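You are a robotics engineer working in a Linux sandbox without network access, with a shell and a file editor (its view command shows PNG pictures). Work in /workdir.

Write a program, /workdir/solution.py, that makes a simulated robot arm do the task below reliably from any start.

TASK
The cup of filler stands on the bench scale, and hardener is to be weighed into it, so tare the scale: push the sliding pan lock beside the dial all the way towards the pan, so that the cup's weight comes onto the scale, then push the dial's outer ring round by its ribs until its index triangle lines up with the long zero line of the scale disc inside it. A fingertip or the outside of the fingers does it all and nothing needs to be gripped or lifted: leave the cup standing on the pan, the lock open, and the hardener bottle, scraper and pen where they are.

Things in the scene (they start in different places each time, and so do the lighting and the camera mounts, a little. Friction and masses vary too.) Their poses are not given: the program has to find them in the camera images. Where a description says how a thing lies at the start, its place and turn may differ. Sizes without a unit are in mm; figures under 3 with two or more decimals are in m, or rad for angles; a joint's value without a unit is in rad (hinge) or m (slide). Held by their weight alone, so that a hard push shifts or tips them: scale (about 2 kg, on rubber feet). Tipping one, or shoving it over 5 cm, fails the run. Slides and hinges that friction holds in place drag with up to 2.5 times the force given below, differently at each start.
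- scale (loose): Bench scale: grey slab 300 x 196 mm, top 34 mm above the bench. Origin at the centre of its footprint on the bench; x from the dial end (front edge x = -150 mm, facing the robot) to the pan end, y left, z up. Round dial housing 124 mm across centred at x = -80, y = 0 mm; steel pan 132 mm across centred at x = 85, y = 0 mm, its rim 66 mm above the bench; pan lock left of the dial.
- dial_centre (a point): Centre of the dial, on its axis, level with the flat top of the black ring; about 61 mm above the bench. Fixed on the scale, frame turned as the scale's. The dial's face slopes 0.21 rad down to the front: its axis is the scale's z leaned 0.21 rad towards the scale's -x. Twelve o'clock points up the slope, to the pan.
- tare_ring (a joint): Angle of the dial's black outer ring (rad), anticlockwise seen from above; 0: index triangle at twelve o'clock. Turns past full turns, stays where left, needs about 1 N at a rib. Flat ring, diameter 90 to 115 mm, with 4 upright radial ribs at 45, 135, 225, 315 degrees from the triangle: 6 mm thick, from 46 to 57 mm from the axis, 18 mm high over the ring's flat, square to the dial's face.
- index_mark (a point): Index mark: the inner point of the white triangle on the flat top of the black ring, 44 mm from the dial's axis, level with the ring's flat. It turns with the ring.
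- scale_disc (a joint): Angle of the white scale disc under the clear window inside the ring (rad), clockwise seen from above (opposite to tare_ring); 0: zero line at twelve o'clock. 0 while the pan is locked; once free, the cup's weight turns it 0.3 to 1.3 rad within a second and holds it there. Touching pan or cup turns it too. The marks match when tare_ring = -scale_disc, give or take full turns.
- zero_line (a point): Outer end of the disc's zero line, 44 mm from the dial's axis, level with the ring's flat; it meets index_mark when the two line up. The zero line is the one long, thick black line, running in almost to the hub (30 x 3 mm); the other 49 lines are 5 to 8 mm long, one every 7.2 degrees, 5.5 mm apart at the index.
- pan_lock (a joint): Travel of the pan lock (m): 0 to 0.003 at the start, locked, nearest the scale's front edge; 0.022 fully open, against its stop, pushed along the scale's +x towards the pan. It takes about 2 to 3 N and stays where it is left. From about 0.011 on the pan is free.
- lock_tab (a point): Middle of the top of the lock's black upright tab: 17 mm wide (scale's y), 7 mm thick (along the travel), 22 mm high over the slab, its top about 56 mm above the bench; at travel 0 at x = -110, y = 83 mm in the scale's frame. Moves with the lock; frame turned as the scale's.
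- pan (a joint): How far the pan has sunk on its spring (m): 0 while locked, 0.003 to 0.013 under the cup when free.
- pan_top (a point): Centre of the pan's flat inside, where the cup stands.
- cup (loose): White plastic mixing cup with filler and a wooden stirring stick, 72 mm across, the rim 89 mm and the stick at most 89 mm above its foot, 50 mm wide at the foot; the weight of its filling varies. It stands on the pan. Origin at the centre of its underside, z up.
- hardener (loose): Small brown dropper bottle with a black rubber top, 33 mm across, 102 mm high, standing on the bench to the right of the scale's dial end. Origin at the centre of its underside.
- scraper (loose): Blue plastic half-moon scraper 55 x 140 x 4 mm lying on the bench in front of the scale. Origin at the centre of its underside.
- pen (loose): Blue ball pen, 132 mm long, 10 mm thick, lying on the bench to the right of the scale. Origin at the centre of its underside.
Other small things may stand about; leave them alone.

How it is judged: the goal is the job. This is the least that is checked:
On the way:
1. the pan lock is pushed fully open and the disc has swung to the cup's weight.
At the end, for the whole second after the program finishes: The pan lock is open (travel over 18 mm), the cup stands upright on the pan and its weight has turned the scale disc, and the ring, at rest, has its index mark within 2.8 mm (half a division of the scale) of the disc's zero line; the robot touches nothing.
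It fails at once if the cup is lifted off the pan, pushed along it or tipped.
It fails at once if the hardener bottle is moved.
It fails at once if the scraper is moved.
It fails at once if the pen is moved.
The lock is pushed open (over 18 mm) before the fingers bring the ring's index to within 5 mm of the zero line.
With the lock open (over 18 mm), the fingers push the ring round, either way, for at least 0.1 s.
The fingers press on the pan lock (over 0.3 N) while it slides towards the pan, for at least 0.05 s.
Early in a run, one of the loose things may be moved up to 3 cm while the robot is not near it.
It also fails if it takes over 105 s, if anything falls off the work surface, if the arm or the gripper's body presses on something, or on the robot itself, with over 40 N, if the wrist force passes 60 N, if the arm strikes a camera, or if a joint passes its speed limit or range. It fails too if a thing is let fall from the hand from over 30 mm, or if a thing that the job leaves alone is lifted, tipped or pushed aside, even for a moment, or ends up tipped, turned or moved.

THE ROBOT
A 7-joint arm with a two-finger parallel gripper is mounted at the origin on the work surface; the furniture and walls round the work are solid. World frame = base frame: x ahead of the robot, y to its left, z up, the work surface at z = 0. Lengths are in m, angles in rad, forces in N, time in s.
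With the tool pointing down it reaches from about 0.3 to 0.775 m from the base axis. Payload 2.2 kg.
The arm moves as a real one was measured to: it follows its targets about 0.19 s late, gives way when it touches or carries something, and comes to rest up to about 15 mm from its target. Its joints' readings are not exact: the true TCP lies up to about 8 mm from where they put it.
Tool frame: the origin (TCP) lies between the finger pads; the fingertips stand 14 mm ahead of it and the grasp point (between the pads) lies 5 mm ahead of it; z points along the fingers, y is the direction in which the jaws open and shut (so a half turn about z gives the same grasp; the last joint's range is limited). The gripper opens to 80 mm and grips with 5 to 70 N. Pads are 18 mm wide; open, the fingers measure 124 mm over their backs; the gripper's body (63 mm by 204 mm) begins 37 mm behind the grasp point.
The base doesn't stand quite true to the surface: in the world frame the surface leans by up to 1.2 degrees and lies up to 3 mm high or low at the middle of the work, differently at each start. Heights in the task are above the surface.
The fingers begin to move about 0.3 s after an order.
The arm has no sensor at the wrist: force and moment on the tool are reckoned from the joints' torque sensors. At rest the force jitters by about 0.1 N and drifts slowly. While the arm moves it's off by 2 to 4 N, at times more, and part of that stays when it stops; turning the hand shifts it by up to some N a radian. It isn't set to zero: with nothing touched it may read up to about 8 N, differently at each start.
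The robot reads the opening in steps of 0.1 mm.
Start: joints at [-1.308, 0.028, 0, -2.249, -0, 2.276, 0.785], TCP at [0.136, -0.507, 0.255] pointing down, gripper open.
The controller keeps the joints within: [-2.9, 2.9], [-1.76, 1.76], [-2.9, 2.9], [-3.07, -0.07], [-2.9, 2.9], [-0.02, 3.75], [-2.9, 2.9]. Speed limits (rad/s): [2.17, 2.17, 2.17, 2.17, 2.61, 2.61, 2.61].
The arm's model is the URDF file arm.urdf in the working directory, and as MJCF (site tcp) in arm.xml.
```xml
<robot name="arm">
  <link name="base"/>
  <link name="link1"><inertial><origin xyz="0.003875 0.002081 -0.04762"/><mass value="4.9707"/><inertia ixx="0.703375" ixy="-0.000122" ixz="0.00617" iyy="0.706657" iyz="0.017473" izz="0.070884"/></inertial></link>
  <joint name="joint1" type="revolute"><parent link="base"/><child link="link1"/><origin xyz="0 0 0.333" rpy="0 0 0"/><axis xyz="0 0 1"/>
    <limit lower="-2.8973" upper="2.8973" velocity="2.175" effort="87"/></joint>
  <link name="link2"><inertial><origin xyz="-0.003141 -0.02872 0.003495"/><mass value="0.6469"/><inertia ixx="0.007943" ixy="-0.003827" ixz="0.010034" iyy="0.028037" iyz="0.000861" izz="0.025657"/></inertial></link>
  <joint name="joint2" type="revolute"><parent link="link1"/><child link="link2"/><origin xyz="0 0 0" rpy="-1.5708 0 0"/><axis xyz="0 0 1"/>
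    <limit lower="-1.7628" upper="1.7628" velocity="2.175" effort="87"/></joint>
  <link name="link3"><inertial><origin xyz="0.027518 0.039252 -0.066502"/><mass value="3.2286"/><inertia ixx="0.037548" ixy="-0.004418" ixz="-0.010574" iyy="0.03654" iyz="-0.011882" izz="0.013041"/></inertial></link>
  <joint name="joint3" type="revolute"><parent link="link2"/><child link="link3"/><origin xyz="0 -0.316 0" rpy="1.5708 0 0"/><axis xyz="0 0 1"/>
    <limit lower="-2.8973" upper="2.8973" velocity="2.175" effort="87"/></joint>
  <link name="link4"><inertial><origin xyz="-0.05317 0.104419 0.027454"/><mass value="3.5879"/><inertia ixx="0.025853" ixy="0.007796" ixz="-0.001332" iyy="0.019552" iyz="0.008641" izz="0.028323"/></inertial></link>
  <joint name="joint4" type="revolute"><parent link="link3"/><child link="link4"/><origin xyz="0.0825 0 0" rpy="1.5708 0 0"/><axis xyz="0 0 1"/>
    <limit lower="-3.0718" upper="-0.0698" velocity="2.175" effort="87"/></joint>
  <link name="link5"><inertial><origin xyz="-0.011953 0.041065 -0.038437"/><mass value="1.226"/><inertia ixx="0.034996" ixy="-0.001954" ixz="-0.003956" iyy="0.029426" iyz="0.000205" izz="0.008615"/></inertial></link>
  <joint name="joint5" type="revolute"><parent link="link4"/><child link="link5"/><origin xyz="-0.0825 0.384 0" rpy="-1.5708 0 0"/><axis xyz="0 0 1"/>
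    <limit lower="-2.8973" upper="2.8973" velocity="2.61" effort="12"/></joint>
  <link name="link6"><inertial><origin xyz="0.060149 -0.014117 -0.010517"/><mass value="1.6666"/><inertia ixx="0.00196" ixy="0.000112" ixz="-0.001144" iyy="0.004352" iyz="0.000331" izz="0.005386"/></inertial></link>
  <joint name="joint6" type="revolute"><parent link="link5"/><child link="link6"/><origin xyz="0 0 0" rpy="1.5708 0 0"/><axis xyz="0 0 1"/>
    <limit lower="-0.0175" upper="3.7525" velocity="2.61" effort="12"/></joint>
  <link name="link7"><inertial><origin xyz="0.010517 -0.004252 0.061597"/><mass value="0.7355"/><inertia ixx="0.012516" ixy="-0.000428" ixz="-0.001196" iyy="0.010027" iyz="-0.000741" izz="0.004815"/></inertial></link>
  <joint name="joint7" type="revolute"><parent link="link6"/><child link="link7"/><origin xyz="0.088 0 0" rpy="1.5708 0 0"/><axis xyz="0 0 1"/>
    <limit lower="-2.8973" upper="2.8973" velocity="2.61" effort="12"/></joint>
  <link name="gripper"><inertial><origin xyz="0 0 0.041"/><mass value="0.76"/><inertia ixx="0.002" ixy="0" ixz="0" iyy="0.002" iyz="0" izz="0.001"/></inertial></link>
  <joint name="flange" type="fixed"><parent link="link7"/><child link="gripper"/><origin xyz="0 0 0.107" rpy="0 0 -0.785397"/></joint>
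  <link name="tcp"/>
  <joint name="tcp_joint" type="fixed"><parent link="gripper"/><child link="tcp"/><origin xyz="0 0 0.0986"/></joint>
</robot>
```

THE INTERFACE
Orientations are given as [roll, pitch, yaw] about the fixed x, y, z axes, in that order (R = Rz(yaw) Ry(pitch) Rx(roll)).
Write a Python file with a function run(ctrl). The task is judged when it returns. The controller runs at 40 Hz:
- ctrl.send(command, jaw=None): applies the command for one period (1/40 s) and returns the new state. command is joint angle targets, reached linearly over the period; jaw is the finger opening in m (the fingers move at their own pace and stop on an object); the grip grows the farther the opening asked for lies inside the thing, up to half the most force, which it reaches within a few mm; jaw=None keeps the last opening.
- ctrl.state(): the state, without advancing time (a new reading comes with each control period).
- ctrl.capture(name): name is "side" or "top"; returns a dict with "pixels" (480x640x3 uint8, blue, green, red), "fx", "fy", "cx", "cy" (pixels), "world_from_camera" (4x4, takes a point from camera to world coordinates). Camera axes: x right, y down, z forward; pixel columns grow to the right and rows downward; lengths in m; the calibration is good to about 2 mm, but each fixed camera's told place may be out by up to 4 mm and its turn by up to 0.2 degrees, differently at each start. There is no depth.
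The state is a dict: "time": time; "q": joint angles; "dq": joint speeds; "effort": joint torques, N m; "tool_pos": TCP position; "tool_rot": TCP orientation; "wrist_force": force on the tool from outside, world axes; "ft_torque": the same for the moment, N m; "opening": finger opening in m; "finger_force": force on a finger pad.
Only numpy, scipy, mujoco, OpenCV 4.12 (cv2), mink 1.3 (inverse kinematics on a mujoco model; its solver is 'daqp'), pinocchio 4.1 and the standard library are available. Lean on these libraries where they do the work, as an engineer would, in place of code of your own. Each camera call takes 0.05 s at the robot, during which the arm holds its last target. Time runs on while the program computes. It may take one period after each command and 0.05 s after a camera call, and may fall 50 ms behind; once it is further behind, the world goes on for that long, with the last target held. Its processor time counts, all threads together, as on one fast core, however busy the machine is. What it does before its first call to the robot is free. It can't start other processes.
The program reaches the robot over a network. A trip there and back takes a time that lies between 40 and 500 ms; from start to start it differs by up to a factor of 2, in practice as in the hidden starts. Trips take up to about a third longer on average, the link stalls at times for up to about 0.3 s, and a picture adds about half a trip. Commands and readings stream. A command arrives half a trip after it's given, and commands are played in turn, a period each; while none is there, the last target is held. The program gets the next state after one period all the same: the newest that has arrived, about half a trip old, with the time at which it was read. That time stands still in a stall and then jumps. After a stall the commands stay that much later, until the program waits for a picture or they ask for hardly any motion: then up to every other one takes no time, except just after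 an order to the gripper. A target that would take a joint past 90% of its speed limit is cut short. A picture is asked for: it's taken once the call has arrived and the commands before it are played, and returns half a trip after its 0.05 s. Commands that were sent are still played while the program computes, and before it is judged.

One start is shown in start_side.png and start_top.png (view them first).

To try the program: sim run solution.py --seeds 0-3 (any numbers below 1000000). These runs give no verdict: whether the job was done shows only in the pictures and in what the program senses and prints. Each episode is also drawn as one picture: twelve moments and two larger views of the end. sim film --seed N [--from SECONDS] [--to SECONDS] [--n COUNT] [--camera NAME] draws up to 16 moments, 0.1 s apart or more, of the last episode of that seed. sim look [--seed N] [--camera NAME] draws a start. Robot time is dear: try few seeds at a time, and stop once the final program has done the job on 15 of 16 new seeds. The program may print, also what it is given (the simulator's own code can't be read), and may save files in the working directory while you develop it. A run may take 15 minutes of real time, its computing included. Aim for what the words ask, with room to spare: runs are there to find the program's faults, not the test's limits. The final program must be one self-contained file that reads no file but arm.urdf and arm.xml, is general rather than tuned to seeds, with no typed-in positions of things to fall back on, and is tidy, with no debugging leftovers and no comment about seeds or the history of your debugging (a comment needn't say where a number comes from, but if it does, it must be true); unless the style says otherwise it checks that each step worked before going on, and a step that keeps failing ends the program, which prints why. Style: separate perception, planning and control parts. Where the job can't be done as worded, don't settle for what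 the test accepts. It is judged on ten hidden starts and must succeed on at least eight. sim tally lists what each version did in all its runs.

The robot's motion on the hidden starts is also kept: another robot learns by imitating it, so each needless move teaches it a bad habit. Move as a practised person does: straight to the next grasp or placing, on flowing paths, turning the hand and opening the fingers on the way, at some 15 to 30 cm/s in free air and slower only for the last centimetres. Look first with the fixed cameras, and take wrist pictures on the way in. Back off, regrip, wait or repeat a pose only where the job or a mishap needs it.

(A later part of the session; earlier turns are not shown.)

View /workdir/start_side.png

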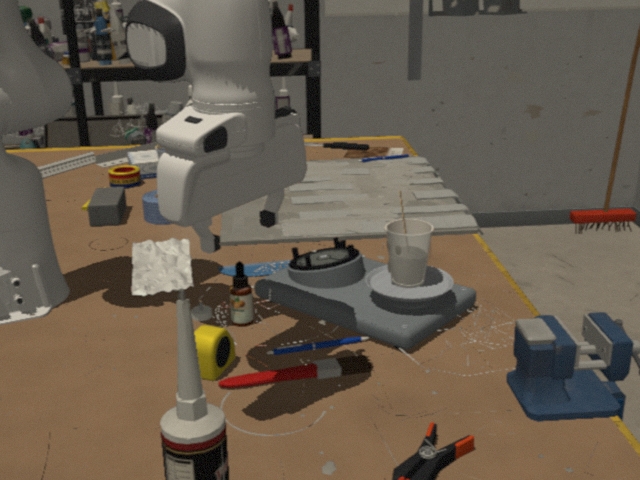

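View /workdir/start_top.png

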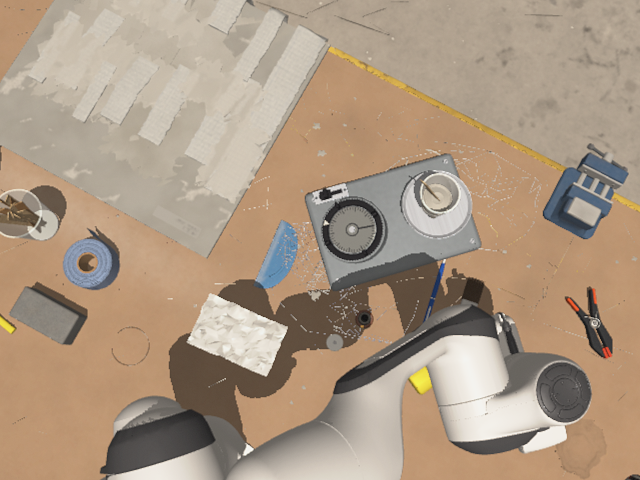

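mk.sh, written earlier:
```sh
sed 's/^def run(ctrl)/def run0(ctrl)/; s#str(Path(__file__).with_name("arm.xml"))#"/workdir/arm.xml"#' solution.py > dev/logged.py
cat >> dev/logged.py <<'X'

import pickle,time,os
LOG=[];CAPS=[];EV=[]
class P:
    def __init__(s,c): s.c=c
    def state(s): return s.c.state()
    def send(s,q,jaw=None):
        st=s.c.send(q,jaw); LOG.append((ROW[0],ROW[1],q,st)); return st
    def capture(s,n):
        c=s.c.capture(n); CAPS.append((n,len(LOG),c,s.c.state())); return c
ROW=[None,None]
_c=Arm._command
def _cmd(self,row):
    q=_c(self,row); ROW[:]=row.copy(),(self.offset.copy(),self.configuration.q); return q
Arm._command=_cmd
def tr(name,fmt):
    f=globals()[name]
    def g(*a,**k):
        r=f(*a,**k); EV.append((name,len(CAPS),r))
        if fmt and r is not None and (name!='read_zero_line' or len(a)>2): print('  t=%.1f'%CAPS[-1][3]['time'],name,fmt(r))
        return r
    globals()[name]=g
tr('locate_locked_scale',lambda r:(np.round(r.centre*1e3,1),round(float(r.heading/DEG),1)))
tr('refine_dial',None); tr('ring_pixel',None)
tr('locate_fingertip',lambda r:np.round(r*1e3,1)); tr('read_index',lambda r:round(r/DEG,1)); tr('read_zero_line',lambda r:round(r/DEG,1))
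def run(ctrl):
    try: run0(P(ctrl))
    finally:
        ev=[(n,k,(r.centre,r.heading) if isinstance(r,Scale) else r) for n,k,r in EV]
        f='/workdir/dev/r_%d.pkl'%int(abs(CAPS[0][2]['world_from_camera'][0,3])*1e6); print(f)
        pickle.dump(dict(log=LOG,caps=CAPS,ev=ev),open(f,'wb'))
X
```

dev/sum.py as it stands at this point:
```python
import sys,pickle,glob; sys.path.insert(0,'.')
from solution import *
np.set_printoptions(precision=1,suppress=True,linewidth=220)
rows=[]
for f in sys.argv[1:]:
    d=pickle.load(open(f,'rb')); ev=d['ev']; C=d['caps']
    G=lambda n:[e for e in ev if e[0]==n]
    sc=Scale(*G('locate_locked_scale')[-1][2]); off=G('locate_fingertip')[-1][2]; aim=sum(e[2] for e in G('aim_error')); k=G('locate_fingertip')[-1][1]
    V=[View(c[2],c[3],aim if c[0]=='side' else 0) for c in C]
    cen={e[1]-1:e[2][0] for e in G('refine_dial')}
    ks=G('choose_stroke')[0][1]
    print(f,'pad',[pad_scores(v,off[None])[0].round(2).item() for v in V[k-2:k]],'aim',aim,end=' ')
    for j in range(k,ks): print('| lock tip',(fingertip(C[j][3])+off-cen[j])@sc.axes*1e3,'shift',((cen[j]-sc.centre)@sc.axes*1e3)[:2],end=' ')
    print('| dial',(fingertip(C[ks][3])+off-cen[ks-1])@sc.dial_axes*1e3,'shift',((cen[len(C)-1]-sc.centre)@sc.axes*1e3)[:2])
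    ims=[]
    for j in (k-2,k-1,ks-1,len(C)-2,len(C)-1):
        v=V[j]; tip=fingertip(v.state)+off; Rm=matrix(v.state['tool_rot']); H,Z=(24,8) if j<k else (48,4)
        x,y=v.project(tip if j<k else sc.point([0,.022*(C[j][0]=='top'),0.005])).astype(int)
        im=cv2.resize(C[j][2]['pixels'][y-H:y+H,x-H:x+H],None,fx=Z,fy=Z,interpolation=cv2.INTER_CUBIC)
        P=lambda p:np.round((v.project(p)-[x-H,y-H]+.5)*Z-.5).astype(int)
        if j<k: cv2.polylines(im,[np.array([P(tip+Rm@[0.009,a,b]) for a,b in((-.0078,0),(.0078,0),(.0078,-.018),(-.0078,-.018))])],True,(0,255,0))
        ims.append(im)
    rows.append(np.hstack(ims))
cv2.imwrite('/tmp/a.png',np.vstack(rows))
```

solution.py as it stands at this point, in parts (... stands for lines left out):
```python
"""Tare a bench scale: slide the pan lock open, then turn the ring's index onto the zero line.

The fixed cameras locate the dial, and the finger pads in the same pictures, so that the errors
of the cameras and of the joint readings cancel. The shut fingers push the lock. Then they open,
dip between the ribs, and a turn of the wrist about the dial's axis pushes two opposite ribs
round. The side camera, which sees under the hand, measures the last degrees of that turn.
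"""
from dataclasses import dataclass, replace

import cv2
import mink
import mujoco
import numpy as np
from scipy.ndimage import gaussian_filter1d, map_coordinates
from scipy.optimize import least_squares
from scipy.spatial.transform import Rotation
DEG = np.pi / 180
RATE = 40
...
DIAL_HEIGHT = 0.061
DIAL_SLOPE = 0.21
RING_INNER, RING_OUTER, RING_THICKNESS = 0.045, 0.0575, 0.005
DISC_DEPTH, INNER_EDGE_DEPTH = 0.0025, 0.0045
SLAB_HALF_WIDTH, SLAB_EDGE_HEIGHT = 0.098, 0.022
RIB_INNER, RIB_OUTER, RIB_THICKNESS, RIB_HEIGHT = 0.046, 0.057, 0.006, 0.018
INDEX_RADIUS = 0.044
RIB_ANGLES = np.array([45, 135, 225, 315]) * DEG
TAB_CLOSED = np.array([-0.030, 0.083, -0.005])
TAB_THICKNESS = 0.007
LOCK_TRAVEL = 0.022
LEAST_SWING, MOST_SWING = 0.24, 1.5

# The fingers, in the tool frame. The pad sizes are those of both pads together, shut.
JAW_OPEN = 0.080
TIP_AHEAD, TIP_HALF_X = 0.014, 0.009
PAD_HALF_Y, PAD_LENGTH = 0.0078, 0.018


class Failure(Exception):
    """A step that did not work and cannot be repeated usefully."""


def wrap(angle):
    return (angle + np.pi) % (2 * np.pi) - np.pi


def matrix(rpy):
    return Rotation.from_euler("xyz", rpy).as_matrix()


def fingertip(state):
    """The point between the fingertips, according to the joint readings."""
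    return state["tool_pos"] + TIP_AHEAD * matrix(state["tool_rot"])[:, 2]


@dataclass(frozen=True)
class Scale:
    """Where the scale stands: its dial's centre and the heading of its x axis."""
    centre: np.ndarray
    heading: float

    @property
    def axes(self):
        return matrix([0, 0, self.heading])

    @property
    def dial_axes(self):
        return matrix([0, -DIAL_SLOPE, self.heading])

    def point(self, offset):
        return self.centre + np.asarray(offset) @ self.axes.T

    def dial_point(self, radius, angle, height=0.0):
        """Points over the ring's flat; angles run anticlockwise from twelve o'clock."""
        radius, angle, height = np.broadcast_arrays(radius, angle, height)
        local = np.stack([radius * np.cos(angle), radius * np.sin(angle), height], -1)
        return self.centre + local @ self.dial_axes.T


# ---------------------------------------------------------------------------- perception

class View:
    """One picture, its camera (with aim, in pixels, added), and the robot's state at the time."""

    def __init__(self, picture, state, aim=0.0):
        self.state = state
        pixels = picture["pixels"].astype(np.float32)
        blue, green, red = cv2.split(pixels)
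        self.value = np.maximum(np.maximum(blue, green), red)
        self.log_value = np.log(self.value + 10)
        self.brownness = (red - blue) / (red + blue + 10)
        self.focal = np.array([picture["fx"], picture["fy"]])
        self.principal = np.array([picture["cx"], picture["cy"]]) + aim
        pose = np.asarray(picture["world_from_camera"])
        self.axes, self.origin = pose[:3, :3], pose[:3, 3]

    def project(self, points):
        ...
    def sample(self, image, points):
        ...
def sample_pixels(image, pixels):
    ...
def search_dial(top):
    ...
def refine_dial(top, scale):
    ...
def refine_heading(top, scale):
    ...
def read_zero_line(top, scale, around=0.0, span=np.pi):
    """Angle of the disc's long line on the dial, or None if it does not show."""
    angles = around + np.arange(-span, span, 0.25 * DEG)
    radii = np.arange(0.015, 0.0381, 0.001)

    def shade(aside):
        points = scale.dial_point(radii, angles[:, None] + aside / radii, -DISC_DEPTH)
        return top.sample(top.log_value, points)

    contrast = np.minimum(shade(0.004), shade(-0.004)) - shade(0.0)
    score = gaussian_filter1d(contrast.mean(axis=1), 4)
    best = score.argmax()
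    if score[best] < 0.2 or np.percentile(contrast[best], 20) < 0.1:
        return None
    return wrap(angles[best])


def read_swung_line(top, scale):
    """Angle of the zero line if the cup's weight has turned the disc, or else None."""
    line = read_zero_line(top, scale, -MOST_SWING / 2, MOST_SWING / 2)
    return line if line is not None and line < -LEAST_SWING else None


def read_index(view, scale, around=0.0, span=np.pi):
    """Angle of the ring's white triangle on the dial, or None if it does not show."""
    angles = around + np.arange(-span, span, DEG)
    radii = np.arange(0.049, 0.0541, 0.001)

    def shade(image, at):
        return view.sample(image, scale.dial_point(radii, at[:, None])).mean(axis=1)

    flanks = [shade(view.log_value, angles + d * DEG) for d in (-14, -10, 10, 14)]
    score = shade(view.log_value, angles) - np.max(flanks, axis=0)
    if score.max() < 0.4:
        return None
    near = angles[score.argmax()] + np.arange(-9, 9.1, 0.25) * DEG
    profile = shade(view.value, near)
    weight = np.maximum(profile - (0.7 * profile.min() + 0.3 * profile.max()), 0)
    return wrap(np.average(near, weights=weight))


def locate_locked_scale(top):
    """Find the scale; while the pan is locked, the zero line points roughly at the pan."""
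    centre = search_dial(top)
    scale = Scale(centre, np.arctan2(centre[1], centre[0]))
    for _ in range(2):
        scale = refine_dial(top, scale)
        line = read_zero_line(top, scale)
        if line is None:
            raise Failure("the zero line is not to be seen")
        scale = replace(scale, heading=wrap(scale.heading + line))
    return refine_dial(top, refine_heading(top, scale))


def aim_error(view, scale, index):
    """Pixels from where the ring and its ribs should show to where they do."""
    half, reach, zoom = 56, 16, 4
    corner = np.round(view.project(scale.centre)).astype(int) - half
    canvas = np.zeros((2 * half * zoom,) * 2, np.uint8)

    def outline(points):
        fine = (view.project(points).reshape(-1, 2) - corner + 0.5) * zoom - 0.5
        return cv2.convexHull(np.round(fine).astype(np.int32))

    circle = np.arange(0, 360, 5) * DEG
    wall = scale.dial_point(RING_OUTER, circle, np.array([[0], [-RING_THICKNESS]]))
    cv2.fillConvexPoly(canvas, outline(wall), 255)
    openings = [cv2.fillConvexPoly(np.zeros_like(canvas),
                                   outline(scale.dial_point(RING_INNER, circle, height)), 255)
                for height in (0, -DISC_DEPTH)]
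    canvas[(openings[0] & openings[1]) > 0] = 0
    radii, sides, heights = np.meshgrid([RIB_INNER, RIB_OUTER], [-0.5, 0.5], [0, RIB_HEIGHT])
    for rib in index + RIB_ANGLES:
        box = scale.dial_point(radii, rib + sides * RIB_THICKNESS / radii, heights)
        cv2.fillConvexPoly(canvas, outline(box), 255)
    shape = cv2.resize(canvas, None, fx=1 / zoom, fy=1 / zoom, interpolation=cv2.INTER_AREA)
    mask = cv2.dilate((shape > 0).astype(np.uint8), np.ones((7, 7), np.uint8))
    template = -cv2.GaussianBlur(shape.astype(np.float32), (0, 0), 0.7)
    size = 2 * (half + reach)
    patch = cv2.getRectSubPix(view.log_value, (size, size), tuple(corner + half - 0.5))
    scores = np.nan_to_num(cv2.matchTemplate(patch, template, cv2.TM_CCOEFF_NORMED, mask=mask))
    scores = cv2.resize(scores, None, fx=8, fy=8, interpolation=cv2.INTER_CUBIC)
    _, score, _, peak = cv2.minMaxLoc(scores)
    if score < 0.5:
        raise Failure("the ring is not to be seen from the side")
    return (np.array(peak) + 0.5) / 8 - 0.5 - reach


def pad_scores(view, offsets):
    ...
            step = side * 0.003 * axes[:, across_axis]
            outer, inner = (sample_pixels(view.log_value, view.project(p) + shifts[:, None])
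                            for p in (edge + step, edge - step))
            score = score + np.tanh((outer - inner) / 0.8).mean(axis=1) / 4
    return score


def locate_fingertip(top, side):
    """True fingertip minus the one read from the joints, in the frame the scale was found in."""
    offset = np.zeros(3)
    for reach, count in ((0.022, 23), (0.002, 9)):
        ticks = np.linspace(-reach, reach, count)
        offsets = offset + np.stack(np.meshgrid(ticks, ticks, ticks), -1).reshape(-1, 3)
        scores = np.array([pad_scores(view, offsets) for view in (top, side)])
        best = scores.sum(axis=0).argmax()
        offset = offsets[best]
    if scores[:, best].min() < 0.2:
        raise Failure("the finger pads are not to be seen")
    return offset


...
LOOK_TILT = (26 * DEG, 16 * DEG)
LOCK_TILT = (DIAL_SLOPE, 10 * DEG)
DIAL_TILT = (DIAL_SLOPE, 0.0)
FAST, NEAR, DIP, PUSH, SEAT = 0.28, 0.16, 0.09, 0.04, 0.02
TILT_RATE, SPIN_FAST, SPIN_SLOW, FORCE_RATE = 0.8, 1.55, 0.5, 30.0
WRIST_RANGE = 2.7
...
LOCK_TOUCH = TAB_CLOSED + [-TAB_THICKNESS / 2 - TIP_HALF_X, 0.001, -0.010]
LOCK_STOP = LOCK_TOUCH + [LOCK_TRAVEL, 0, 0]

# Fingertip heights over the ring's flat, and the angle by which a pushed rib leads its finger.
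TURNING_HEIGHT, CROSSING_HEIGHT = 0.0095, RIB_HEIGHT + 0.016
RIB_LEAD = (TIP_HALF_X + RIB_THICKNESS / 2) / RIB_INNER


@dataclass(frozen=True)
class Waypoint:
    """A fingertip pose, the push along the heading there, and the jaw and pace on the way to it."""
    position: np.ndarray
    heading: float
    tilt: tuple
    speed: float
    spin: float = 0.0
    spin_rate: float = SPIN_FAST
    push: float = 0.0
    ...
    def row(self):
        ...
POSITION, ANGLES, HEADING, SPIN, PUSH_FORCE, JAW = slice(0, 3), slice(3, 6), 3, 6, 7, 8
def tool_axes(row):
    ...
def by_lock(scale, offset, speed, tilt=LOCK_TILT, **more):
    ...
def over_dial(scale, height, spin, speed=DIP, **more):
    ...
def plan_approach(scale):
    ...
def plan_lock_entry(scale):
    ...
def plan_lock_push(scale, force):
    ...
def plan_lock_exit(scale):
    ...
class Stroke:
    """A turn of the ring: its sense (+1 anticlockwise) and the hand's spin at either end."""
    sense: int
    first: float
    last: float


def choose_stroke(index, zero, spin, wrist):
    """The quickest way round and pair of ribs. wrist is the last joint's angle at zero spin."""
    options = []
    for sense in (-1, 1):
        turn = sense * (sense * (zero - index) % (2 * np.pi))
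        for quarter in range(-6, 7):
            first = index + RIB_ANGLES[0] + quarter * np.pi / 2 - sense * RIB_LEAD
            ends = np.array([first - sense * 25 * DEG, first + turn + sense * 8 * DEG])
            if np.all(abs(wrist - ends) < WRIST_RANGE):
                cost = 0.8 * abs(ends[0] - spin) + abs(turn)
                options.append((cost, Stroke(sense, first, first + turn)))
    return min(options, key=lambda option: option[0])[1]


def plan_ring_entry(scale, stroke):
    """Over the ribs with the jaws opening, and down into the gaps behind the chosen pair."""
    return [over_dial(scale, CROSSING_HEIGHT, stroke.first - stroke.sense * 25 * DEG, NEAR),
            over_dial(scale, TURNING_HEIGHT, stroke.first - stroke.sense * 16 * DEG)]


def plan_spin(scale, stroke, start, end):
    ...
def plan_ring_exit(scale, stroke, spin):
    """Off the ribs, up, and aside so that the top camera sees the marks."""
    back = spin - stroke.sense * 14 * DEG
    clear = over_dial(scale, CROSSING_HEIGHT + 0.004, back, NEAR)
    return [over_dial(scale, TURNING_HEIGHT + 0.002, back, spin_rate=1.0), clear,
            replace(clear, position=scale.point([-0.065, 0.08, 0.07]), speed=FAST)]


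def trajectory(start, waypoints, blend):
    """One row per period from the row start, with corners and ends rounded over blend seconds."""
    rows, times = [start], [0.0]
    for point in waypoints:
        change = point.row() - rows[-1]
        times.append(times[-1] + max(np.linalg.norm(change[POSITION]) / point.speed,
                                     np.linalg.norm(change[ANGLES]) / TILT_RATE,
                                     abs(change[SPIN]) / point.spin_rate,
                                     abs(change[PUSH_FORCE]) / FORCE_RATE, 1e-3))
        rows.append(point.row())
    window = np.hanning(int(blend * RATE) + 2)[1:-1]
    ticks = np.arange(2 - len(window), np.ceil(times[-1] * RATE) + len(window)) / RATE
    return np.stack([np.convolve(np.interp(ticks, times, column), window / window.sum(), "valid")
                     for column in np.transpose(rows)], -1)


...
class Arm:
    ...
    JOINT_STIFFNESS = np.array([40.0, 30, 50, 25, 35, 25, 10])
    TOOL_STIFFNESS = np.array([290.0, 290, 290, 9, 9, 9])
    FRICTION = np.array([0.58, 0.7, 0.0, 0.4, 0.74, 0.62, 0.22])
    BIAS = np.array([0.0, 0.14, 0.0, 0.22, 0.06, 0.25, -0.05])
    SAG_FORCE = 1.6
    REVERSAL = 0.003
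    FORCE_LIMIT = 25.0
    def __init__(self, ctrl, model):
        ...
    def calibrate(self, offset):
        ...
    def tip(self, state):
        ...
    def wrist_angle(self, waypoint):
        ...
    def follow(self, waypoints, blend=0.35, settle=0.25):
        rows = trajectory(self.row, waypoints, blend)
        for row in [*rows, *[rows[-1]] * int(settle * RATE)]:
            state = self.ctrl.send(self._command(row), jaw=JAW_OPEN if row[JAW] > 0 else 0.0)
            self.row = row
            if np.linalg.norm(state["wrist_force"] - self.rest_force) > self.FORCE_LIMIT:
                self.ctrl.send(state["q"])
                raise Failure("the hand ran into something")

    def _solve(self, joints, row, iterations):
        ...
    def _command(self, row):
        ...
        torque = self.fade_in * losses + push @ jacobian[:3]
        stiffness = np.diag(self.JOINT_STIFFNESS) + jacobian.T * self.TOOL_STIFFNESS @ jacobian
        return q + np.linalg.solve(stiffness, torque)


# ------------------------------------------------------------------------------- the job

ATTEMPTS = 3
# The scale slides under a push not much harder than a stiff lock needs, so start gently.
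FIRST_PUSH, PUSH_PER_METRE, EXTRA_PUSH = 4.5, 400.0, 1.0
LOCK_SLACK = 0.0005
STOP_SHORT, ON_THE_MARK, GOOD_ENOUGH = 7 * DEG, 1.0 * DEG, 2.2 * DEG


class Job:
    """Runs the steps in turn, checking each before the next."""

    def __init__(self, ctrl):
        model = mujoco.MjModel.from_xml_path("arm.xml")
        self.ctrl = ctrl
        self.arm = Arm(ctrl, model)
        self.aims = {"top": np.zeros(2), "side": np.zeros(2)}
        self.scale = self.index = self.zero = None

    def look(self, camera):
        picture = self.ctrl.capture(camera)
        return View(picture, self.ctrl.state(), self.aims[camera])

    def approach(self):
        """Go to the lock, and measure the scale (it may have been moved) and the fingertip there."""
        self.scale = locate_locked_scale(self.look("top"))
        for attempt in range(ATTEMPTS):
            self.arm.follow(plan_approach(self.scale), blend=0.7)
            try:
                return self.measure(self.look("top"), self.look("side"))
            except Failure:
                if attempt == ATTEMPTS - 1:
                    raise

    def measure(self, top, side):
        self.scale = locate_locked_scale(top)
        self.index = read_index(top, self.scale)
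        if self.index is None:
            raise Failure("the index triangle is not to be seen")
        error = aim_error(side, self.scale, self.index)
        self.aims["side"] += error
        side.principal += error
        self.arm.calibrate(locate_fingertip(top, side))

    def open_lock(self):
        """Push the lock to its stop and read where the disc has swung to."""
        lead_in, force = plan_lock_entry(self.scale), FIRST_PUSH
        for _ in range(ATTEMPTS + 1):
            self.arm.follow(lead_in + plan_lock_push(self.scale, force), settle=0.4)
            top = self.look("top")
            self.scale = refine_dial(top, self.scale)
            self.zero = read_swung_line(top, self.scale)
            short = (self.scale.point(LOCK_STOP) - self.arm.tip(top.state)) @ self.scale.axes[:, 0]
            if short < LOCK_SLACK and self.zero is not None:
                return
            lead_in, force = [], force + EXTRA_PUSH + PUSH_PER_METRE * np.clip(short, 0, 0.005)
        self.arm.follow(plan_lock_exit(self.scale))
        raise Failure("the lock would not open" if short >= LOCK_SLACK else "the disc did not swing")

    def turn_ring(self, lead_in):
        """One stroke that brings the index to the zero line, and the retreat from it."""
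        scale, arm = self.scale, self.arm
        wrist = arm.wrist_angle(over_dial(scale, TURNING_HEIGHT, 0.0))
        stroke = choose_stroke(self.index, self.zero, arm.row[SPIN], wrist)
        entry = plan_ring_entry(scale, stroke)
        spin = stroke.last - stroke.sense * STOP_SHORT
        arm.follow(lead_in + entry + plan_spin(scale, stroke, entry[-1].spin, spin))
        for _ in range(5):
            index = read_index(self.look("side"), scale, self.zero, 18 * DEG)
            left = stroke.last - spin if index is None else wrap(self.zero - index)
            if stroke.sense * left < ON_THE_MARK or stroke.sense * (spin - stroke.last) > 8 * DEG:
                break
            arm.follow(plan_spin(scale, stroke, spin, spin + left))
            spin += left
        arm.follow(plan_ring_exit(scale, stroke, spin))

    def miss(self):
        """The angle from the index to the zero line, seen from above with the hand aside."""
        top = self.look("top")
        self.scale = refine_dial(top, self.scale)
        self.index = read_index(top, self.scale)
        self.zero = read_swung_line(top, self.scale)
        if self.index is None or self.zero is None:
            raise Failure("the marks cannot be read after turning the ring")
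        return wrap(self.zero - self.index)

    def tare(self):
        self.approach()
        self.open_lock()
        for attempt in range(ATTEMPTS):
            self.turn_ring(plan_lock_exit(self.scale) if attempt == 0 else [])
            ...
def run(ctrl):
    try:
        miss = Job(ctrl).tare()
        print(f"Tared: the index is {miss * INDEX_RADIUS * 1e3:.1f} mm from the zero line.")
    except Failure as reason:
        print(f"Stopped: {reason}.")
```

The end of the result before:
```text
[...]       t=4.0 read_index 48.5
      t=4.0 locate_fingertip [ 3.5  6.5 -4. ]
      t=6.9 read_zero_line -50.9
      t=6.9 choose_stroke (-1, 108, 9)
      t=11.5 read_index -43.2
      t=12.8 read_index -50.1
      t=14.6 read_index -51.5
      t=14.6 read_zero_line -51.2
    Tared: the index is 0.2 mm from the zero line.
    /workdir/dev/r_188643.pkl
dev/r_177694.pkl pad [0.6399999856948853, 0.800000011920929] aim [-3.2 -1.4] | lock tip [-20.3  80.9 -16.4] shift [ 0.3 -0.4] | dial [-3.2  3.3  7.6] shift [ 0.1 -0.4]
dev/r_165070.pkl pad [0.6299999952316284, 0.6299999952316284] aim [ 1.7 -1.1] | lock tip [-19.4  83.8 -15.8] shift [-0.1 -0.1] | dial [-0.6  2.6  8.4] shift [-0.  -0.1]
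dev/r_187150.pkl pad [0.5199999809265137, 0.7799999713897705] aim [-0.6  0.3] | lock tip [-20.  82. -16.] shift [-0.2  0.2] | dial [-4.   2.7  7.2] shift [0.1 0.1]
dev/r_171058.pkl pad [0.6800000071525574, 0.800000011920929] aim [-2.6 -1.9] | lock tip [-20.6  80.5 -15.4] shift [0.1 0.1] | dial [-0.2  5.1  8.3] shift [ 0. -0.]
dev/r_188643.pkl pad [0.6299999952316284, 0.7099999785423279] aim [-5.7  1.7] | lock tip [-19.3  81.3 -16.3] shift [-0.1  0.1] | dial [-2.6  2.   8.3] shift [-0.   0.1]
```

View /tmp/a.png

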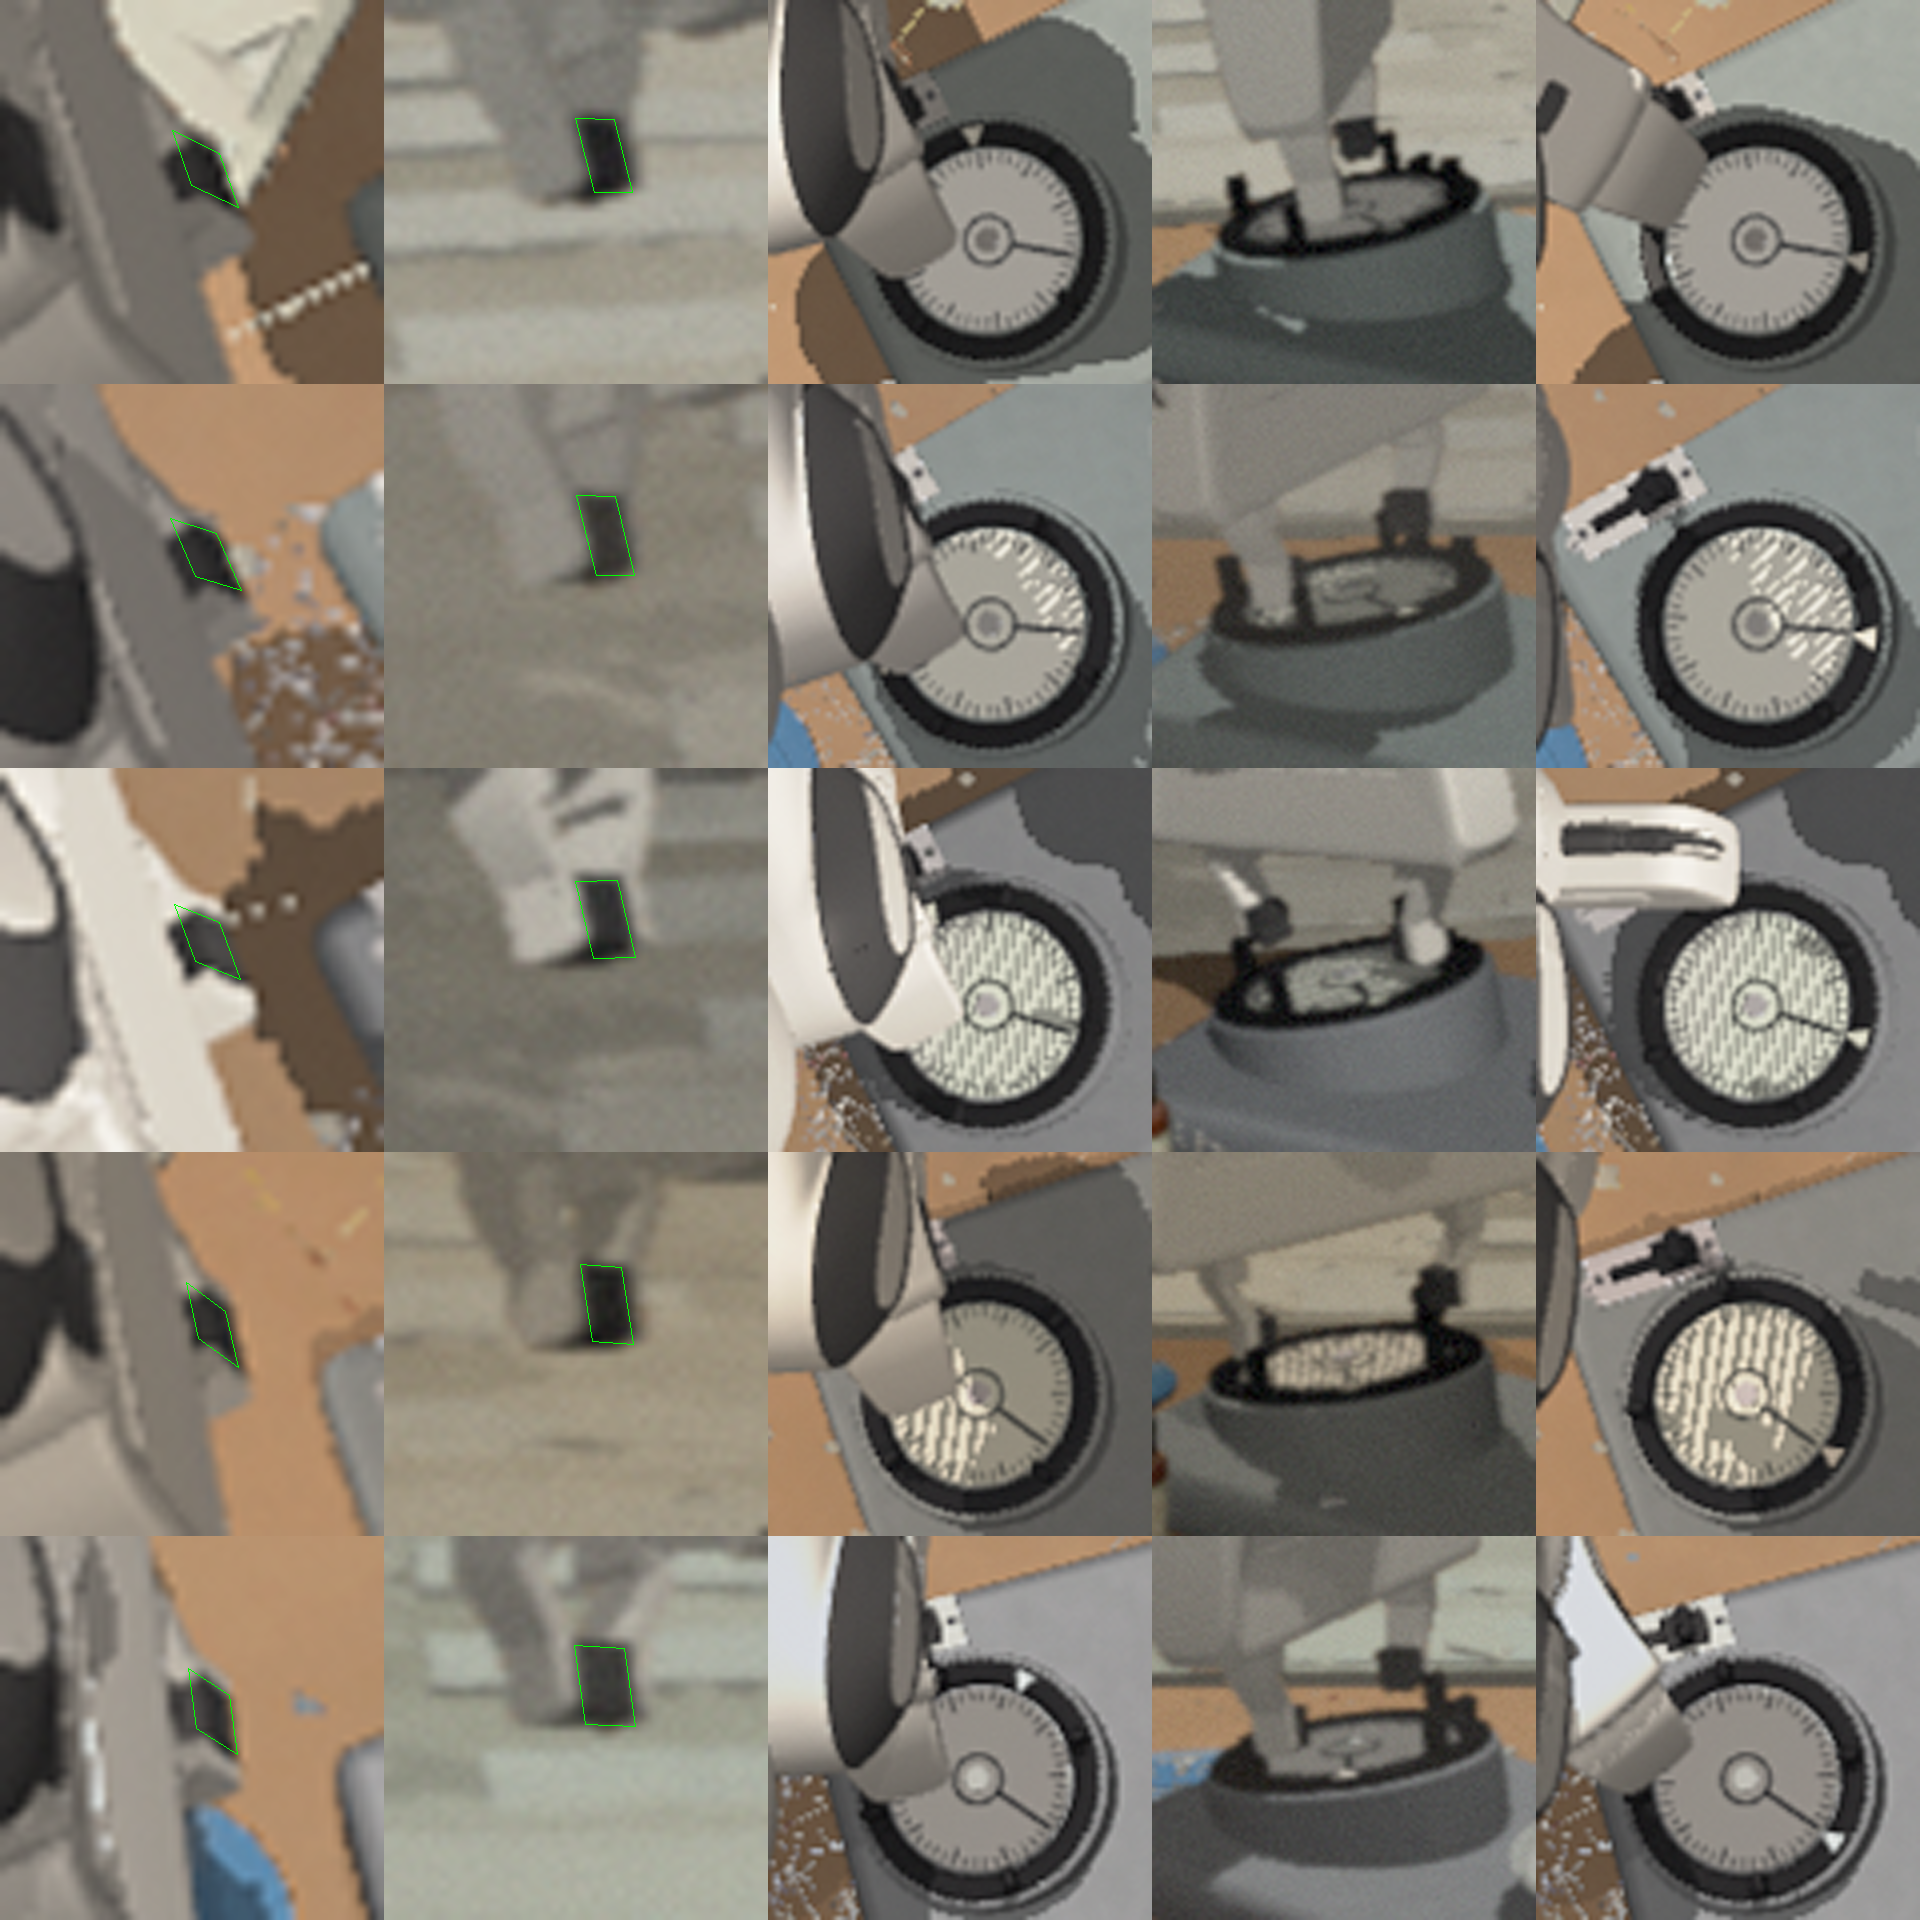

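```bash
cd /workdir; python3 - <<'E'
s=open('solution.py').read()
def rep(a,b,n=1):
    global s
    assert s.count(a)==n,a
    s=s.replace(a,b)
def between(a,b,new):
    global s
    i=s.index(a); j=s.index(b,i) if b else len(s); s=s[:i]+new+s[j:]
rep("round. The side camera, which sees under the hand, measures the last degrees of that turn.","round. The top camera checks the marks once the hand has moved aside.")
rep('"""One picture, its camera (with aim, in pixels, added), and the robot\'s state at the time."""','"""One picture, its camera, and the robot\'s state when it was taken."""')
rep(", state, aim=0.0):",", state):"); rep('picture["cy"]]) + aim','picture["cy"]])')
rep('''def read_index(view, scale, around=0.0, span=np.pi):
    """Angle of the ring's white triangle on the dial, or None if it does not show."""
    angles = around + np.arange(-span, span, DEG)''','''def read_index(top, scale):
    """Angle of the ring's white triangle on the dial."""
    angles = np.arange(360) * DEG''')
i=s.index("def read_index"); j=s.index("def locate_locked_scale"); s=s[:i]+s[i:j].replace("view.","top.").replace("        return None\n",'        raise Failure("the index triangle is not to be seen")\n')+s[j:]
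between("def locate_locked_scale","def aim_error",'''def locate_scale(top, heading=None):
    """Find the scale. Without a rough heading, the locked disc's zero line gives one."""
    centre = search_dial(top)
    if heading is None:
        heading = np.arctan2(centre[1], centre[0])
        for _ in range(2):
            line = read_zero_line(top, refine_dial(top, Scale(centre, heading)))
            if line is None:
                raise Failure("the zero line is not to be seen")
            heading = wrap(heading + line)
    scale = refine_dial(top, Scale(centre, heading))
    return refine_dial(top, refine_heading(top, scale))


''')
rep('''def locate_fingertip(top, side):
    """True fingertip minus the one read from the joints, in the frame the scale was found in."""
''','''def locate_fingertip(top, side, scale, index):
    """True fingertip minus the one read from the joints, in the frame the scale was found in."""
    side = copy(side)
    side.principal = side.principal + aim_error(side, scale, index)
''')
rep("from dataclasses","from copy import copy\nfrom dataclasses")
rep("def choose_stroke(index, zero, spin, wrist):","def choose_stroke(index, zero, lead, spin, wrist):")
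rep("sense * RIB_LEAD\n","sense * lead\n")
rep("first - sense * 25 * DEG, first + turn + sense * 8 * DEG","first - sense * RUN_UP, first + turn")
rep("RIB_INNER\n\n\n@dataclass(frozen=True)\nclass Waypoint","RIB_INNER\nRUN_UP = 25 * DEG\n\n\n@dataclass(frozen=True)\nclass Waypoint")
between("def plan_ring_entry","def trajectory",'''def plan_stroke(scale, stroke):
    """Over the ribs with the jaws opening, down into the gaps behind two of them, and round."""
    return [over_dial(scale, CROSSING_HEIGHT, stroke.first - stroke.sense * RUN_UP, NEAR),
            over_dial(scale, TURNING_HEIGHT, stroke.first - stroke.sense * 16 * DEG),
            over_dial(scale, TURNING_HEIGHT, stroke.last - stroke.sense * 6 * DEG),
            over_dial(scale, TURNING_HEIGHT, stroke.last, spin_rate=SPIN_SLOW)]


def plan_ring_exit(scale, stroke):
    """Off the ribs, up, and aside so that the top camera sees the marks."""
    back = stroke.last - stroke.sense * 14 * DEG
    clear = over_dial(scale, CROSSING_HEIGHT + 0.004, back, NEAR)
    return [over_dial(scale, TURNING_HEIGHT + 0.002, back, spin_rate=1.0), clear,
            replace(clear, position=scale.point([-0.065, 0.08, 0.07]), speed=FAST)]


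''')
between("ATTEMPTS = 3","def run(",'''ATTEMPTS = 3
# The scale slides under a push not much harder than a stiff lock needs, so start gently.
FIRST_PUSH, HARDEST_PUSH, EXTRA_PUSH, PUSH_PER_METRE = 4.5, 10.0, 1.0, 400.0
LOCK_SLACK, LOCK_DOUBT = 0.0005, 0.0025
SCALE_MOVED = 0.012
GOOD_ENOUGH = 2.2 * DEG


class Job:
    """Runs the steps in turn, checking each before the next."""

    def __init__(self, ctrl):
        model = mujoco.MjModel.from_xml_path("arm.xml")
        self.ctrl = ctrl
        self.arm = Arm(ctrl, model)
        self.scale = locate_scale(self.look("top"))
        self.index = self.zero = None

    def look(self, camera):
        picture = self.ctrl.capture(camera)
        return View(picture, self.ctrl.state())

    def approach(self):
        """Go to the lock, following the scale if it has been moved, and measure the fingertip."""
        for _ in range(ATTEMPTS):
            self.arm.follow(plan_approach(self.scale), blend=0.7)
            top, expected = self.look("top"), self.scale
            self.scale = locate_scale(top, expected.heading)
            if np.linalg.norm(self.scale.centre - expected.centre) < SCALE_MOVED:
                self.index = read_index(top, self.scale)
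                self.arm.calibrate(locate_fingertip(top, self.look("side"), self.scale, self.index))
                return
        raise Failure("the scale does not stay in place")

    def push_lock(self):
        """Push the tab until the fingertip is where the stop is. Returns the last picture."""
        lead_in, force, was_short = plan_lock_entry(self.scale), FIRST_PUSH, np.inf
        for _ in range(ATTEMPTS):
            self.arm.follow(lead_in + plan_lock_push(self.scale, force), settle=0.4)
            top = self.look("top")
            self.scale = refine_dial(top, self.scale)
            short = (self.scale.point(LOCK_STOP) - self.arm.tip(top.state)) @ self.scale.axes[:, 0]
            stalled = was_short - short < LOCK_SLACK
            if short < (LOCK_DOUBT if stalled else LOCK_SLACK):
                return top
            force = min(force + EXTRA_PUSH + PUSH_PER_METRE * short, HARDEST_PUSH)
            lead_in, was_short = [], short
        raise Failure("the lock does not reach its stop")

    def open_lock(self):
        """Open the lock and read where the disc has swung to; after a miss, measure afresh."""
        for _ in range(ATTEMPTS):
            try:
                self.approach()
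                self.zero = read_swung_line(self.push_lock(), self.scale)
                return
            except Failure as reason:
                failure = reason
                if self.arm.row[PUSH_FORCE] > 0:
                    self.arm.follow(plan_lock_exit(self.scale), settle=0.0)
        raise failure

    def turn_ring(self):
        """Turn the index onto the zero line. Returns the angle left between them."""
        arm, lead_in, lead = self.arm, plan_lock_exit(self.scale), RIB_LEAD
        for _ in range(ATTEMPTS):
            wrist = arm.wrist_angle(over_dial(self.scale, TURNING_HEIGHT, 0.0))
            stroke = choose_stroke(self.index, self.zero, lead, arm.row[SPIN], wrist)
            arm.follow(lead_in + plan_stroke(self.scale, stroke), settle=0.3)
            arm.follow(plan_ring_exit(self.scale, stroke))
            top = self.look("top")
            self.scale = refine_dial(top, self.scale)
            self.index, self.zero = read_index(top, self.scale), read_swung_line(top, self.scale)
            overshoot = stroke.sense * wrap(self.index - self.zero)
            if abs(overshoot) < GOOD_ENOUGH:
                return abs(overshoot)
            lead_in = []
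            if abs(overshoot) < 8 * DEG:
                lead += 0.6 * overshoot
        raise Failure("the index does not come to rest on the zero line")


''')
rep('''        miss = Job(ctrl).tare()
''','''        job = Job(ctrl)
        job.open_lock()
        miss = job.turn_ring()
''')
rep('''    """Angle of the zero line if the cup's weight has turned the disc, or else None."""''','''    """Angle of the zero line after the cup's weight has turned the disc."""''')
rep('''    return line if line is not None and line < -LEAST_SWING else None
''','''    if line is None or line > -LEAST_SWING:
        raise Failure("the disc is not seen to have swung")
    return line
''')
rep('''class Failure(Exception):
    """A step that did not work and cannot be repeated usefully."""
''','''class Failure(Exception):
    """A step did not work."""


class Collision(Exception):
    """The hand met far more force than the job calls for."""
''')
rep('raise Failure("the hand ran','raise Collision("the hand ran')
rep('''    except Failure as reason:
        print''','''    except (Failure, Collision) as reason:
        print''')
open('solution.py','w').write(s)
E
sed -i 's/locate_locked_scale/locate_scale/g' dev/mk.sh dev/sum.py dev/an3.py dev/t1.py dev/t4.py
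sed -i 's/V=\[View.*/V=[View(c[2],c[3]) for c in C]; aim=G("aim_error")[-1][2]\n    for v,c in zip(V,C): v.principal=v.principal+(aim if c[0]=="side" else 0)/; s/(k-2,k-1,ks-1,len(C)-2,len(C)-1)/(k-2,k-1,ks-1,len(C)-1)/; s/print(.| dial.,.*,.shift.,((cen\[len/print("| shift",((cen[len/' dev/sum.py
sh dev/mk.sh
# fault injection: first look 3 cm off, weak first push, wrong rib lead
cp dev/logged.py dev/fault.py; cat >> dev/fault.py <<'E'
_ls=locate_scale
def locate_scale(top,heading=None):
    s=_ls(top,heading)
    return replace(s,centre=s.point([0.024,-0.018,0])) if heading is None else s
FIRST_PUSH=0.0
RIB_LEAD-=4*DEG
E
sim run dev/fault.py --seeds 3-4 | tee /tmp/out; python3 dev/sum.py $(grep -o 'dev/r_.*pkl' /tmp/out)
```

View /tmp/a.png

```text
seed 3: ran (20.68 s, 0.09 s of it while the program computed)
  peaks (forces smoothed over 0.04 s; joint_speed as a share of its limit): {'wrist_N': 4.39, 'joint_speed': 0.59}
  printed:
      t=0.3 locate_scale (array([ 412.1, -263.9,   61. ]), -71.8)
      t=3.4 locate_scale (array([ 412.1, -263.9,   61. ]), -71.8)
      t=4.9 locate_scale (array([ 412.1, -263.9,   61. ]), -71.8)
      t=4.9 read_index 108.4
      t=5.3 locate_fingertip [-2.   2.  -2.5]
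      t=9.3 read_zero_line -47.4
      t=9.3 choose_stroke (1, 52, 257)
      t=15.6 read_index -44.4
      t=15.6 read_zero_line -47.7
      t=15.6 choose_stroke (-1, 194, 190)
      t=19.3 read_index -49.8
      t=19.3 read_zero_line -47.7
    Tared: the index is 1.6 mm from the zero line.
    /workdir/dev/r_170611.pkl
seed 4: ran (19.62 s, 0.08 s of it while the program computed)
  peaks (forces smoothed over 0.04 s; joint_speed as a share of its limit): {'wrist_N': 2.73, 'joint_speed': 0.69}
  printed:
      t=0.2 locate_scale (array([ 437.5, -195.4,   61. ]), -58.9)
      t=3.5 locate_scale (array([ 437.5, -195.4,   61. ]), -58.9)
      t=5.0 locate_scale (array([ 437.5, -195.4,   61. ]), -58.9)
      t=5.0 read_index 23.7
      t=5.3 locate_fingertip [-7.   4.5 -6. ]
      t=9.1 read_zero_line -54.9
      t=9.1 choose_stroke (-1, 80, 1)
      t=14.6 read_index -59.3
      t=14.6 read_zero_line -55.2
      t=14.6 choose_stroke (1, 62, 66)
      t=18.2 read_index -55.4
      t=18.2 read_zero_line -55.2
    Tared: the index is 0.1 mm from the zero line.
    /workdir/dev/r_215876.pkl
seed 3 drawn, picture: /workdir/pics/film_15_3.png
seed 4 drawn, picture: /workdir/pics/film_15_4.png
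2 run
dev/r_170611.pkl pad [0.6100000143051147, 0.7799999713897705] aim [-0.6  2.3] | lock tip [-25.8  82.4 -16.1] shift [-0.2  0.2] | lock tip [-20.1  82.6 -16. ] shift [-0.1  0.1] | shift [-0.2  0.2]
dev/r_215876.pkl pad [0.6200000047683716, 0.699999988079071] aim [ 1.6 -0.6] | lock tip [-24.5  82.9 -16.1] shift [0.1 0.1] | lock tip [-19.5  82.8 -16.1] shift [0.1 0. ] | shift [0.1 0.1]
```

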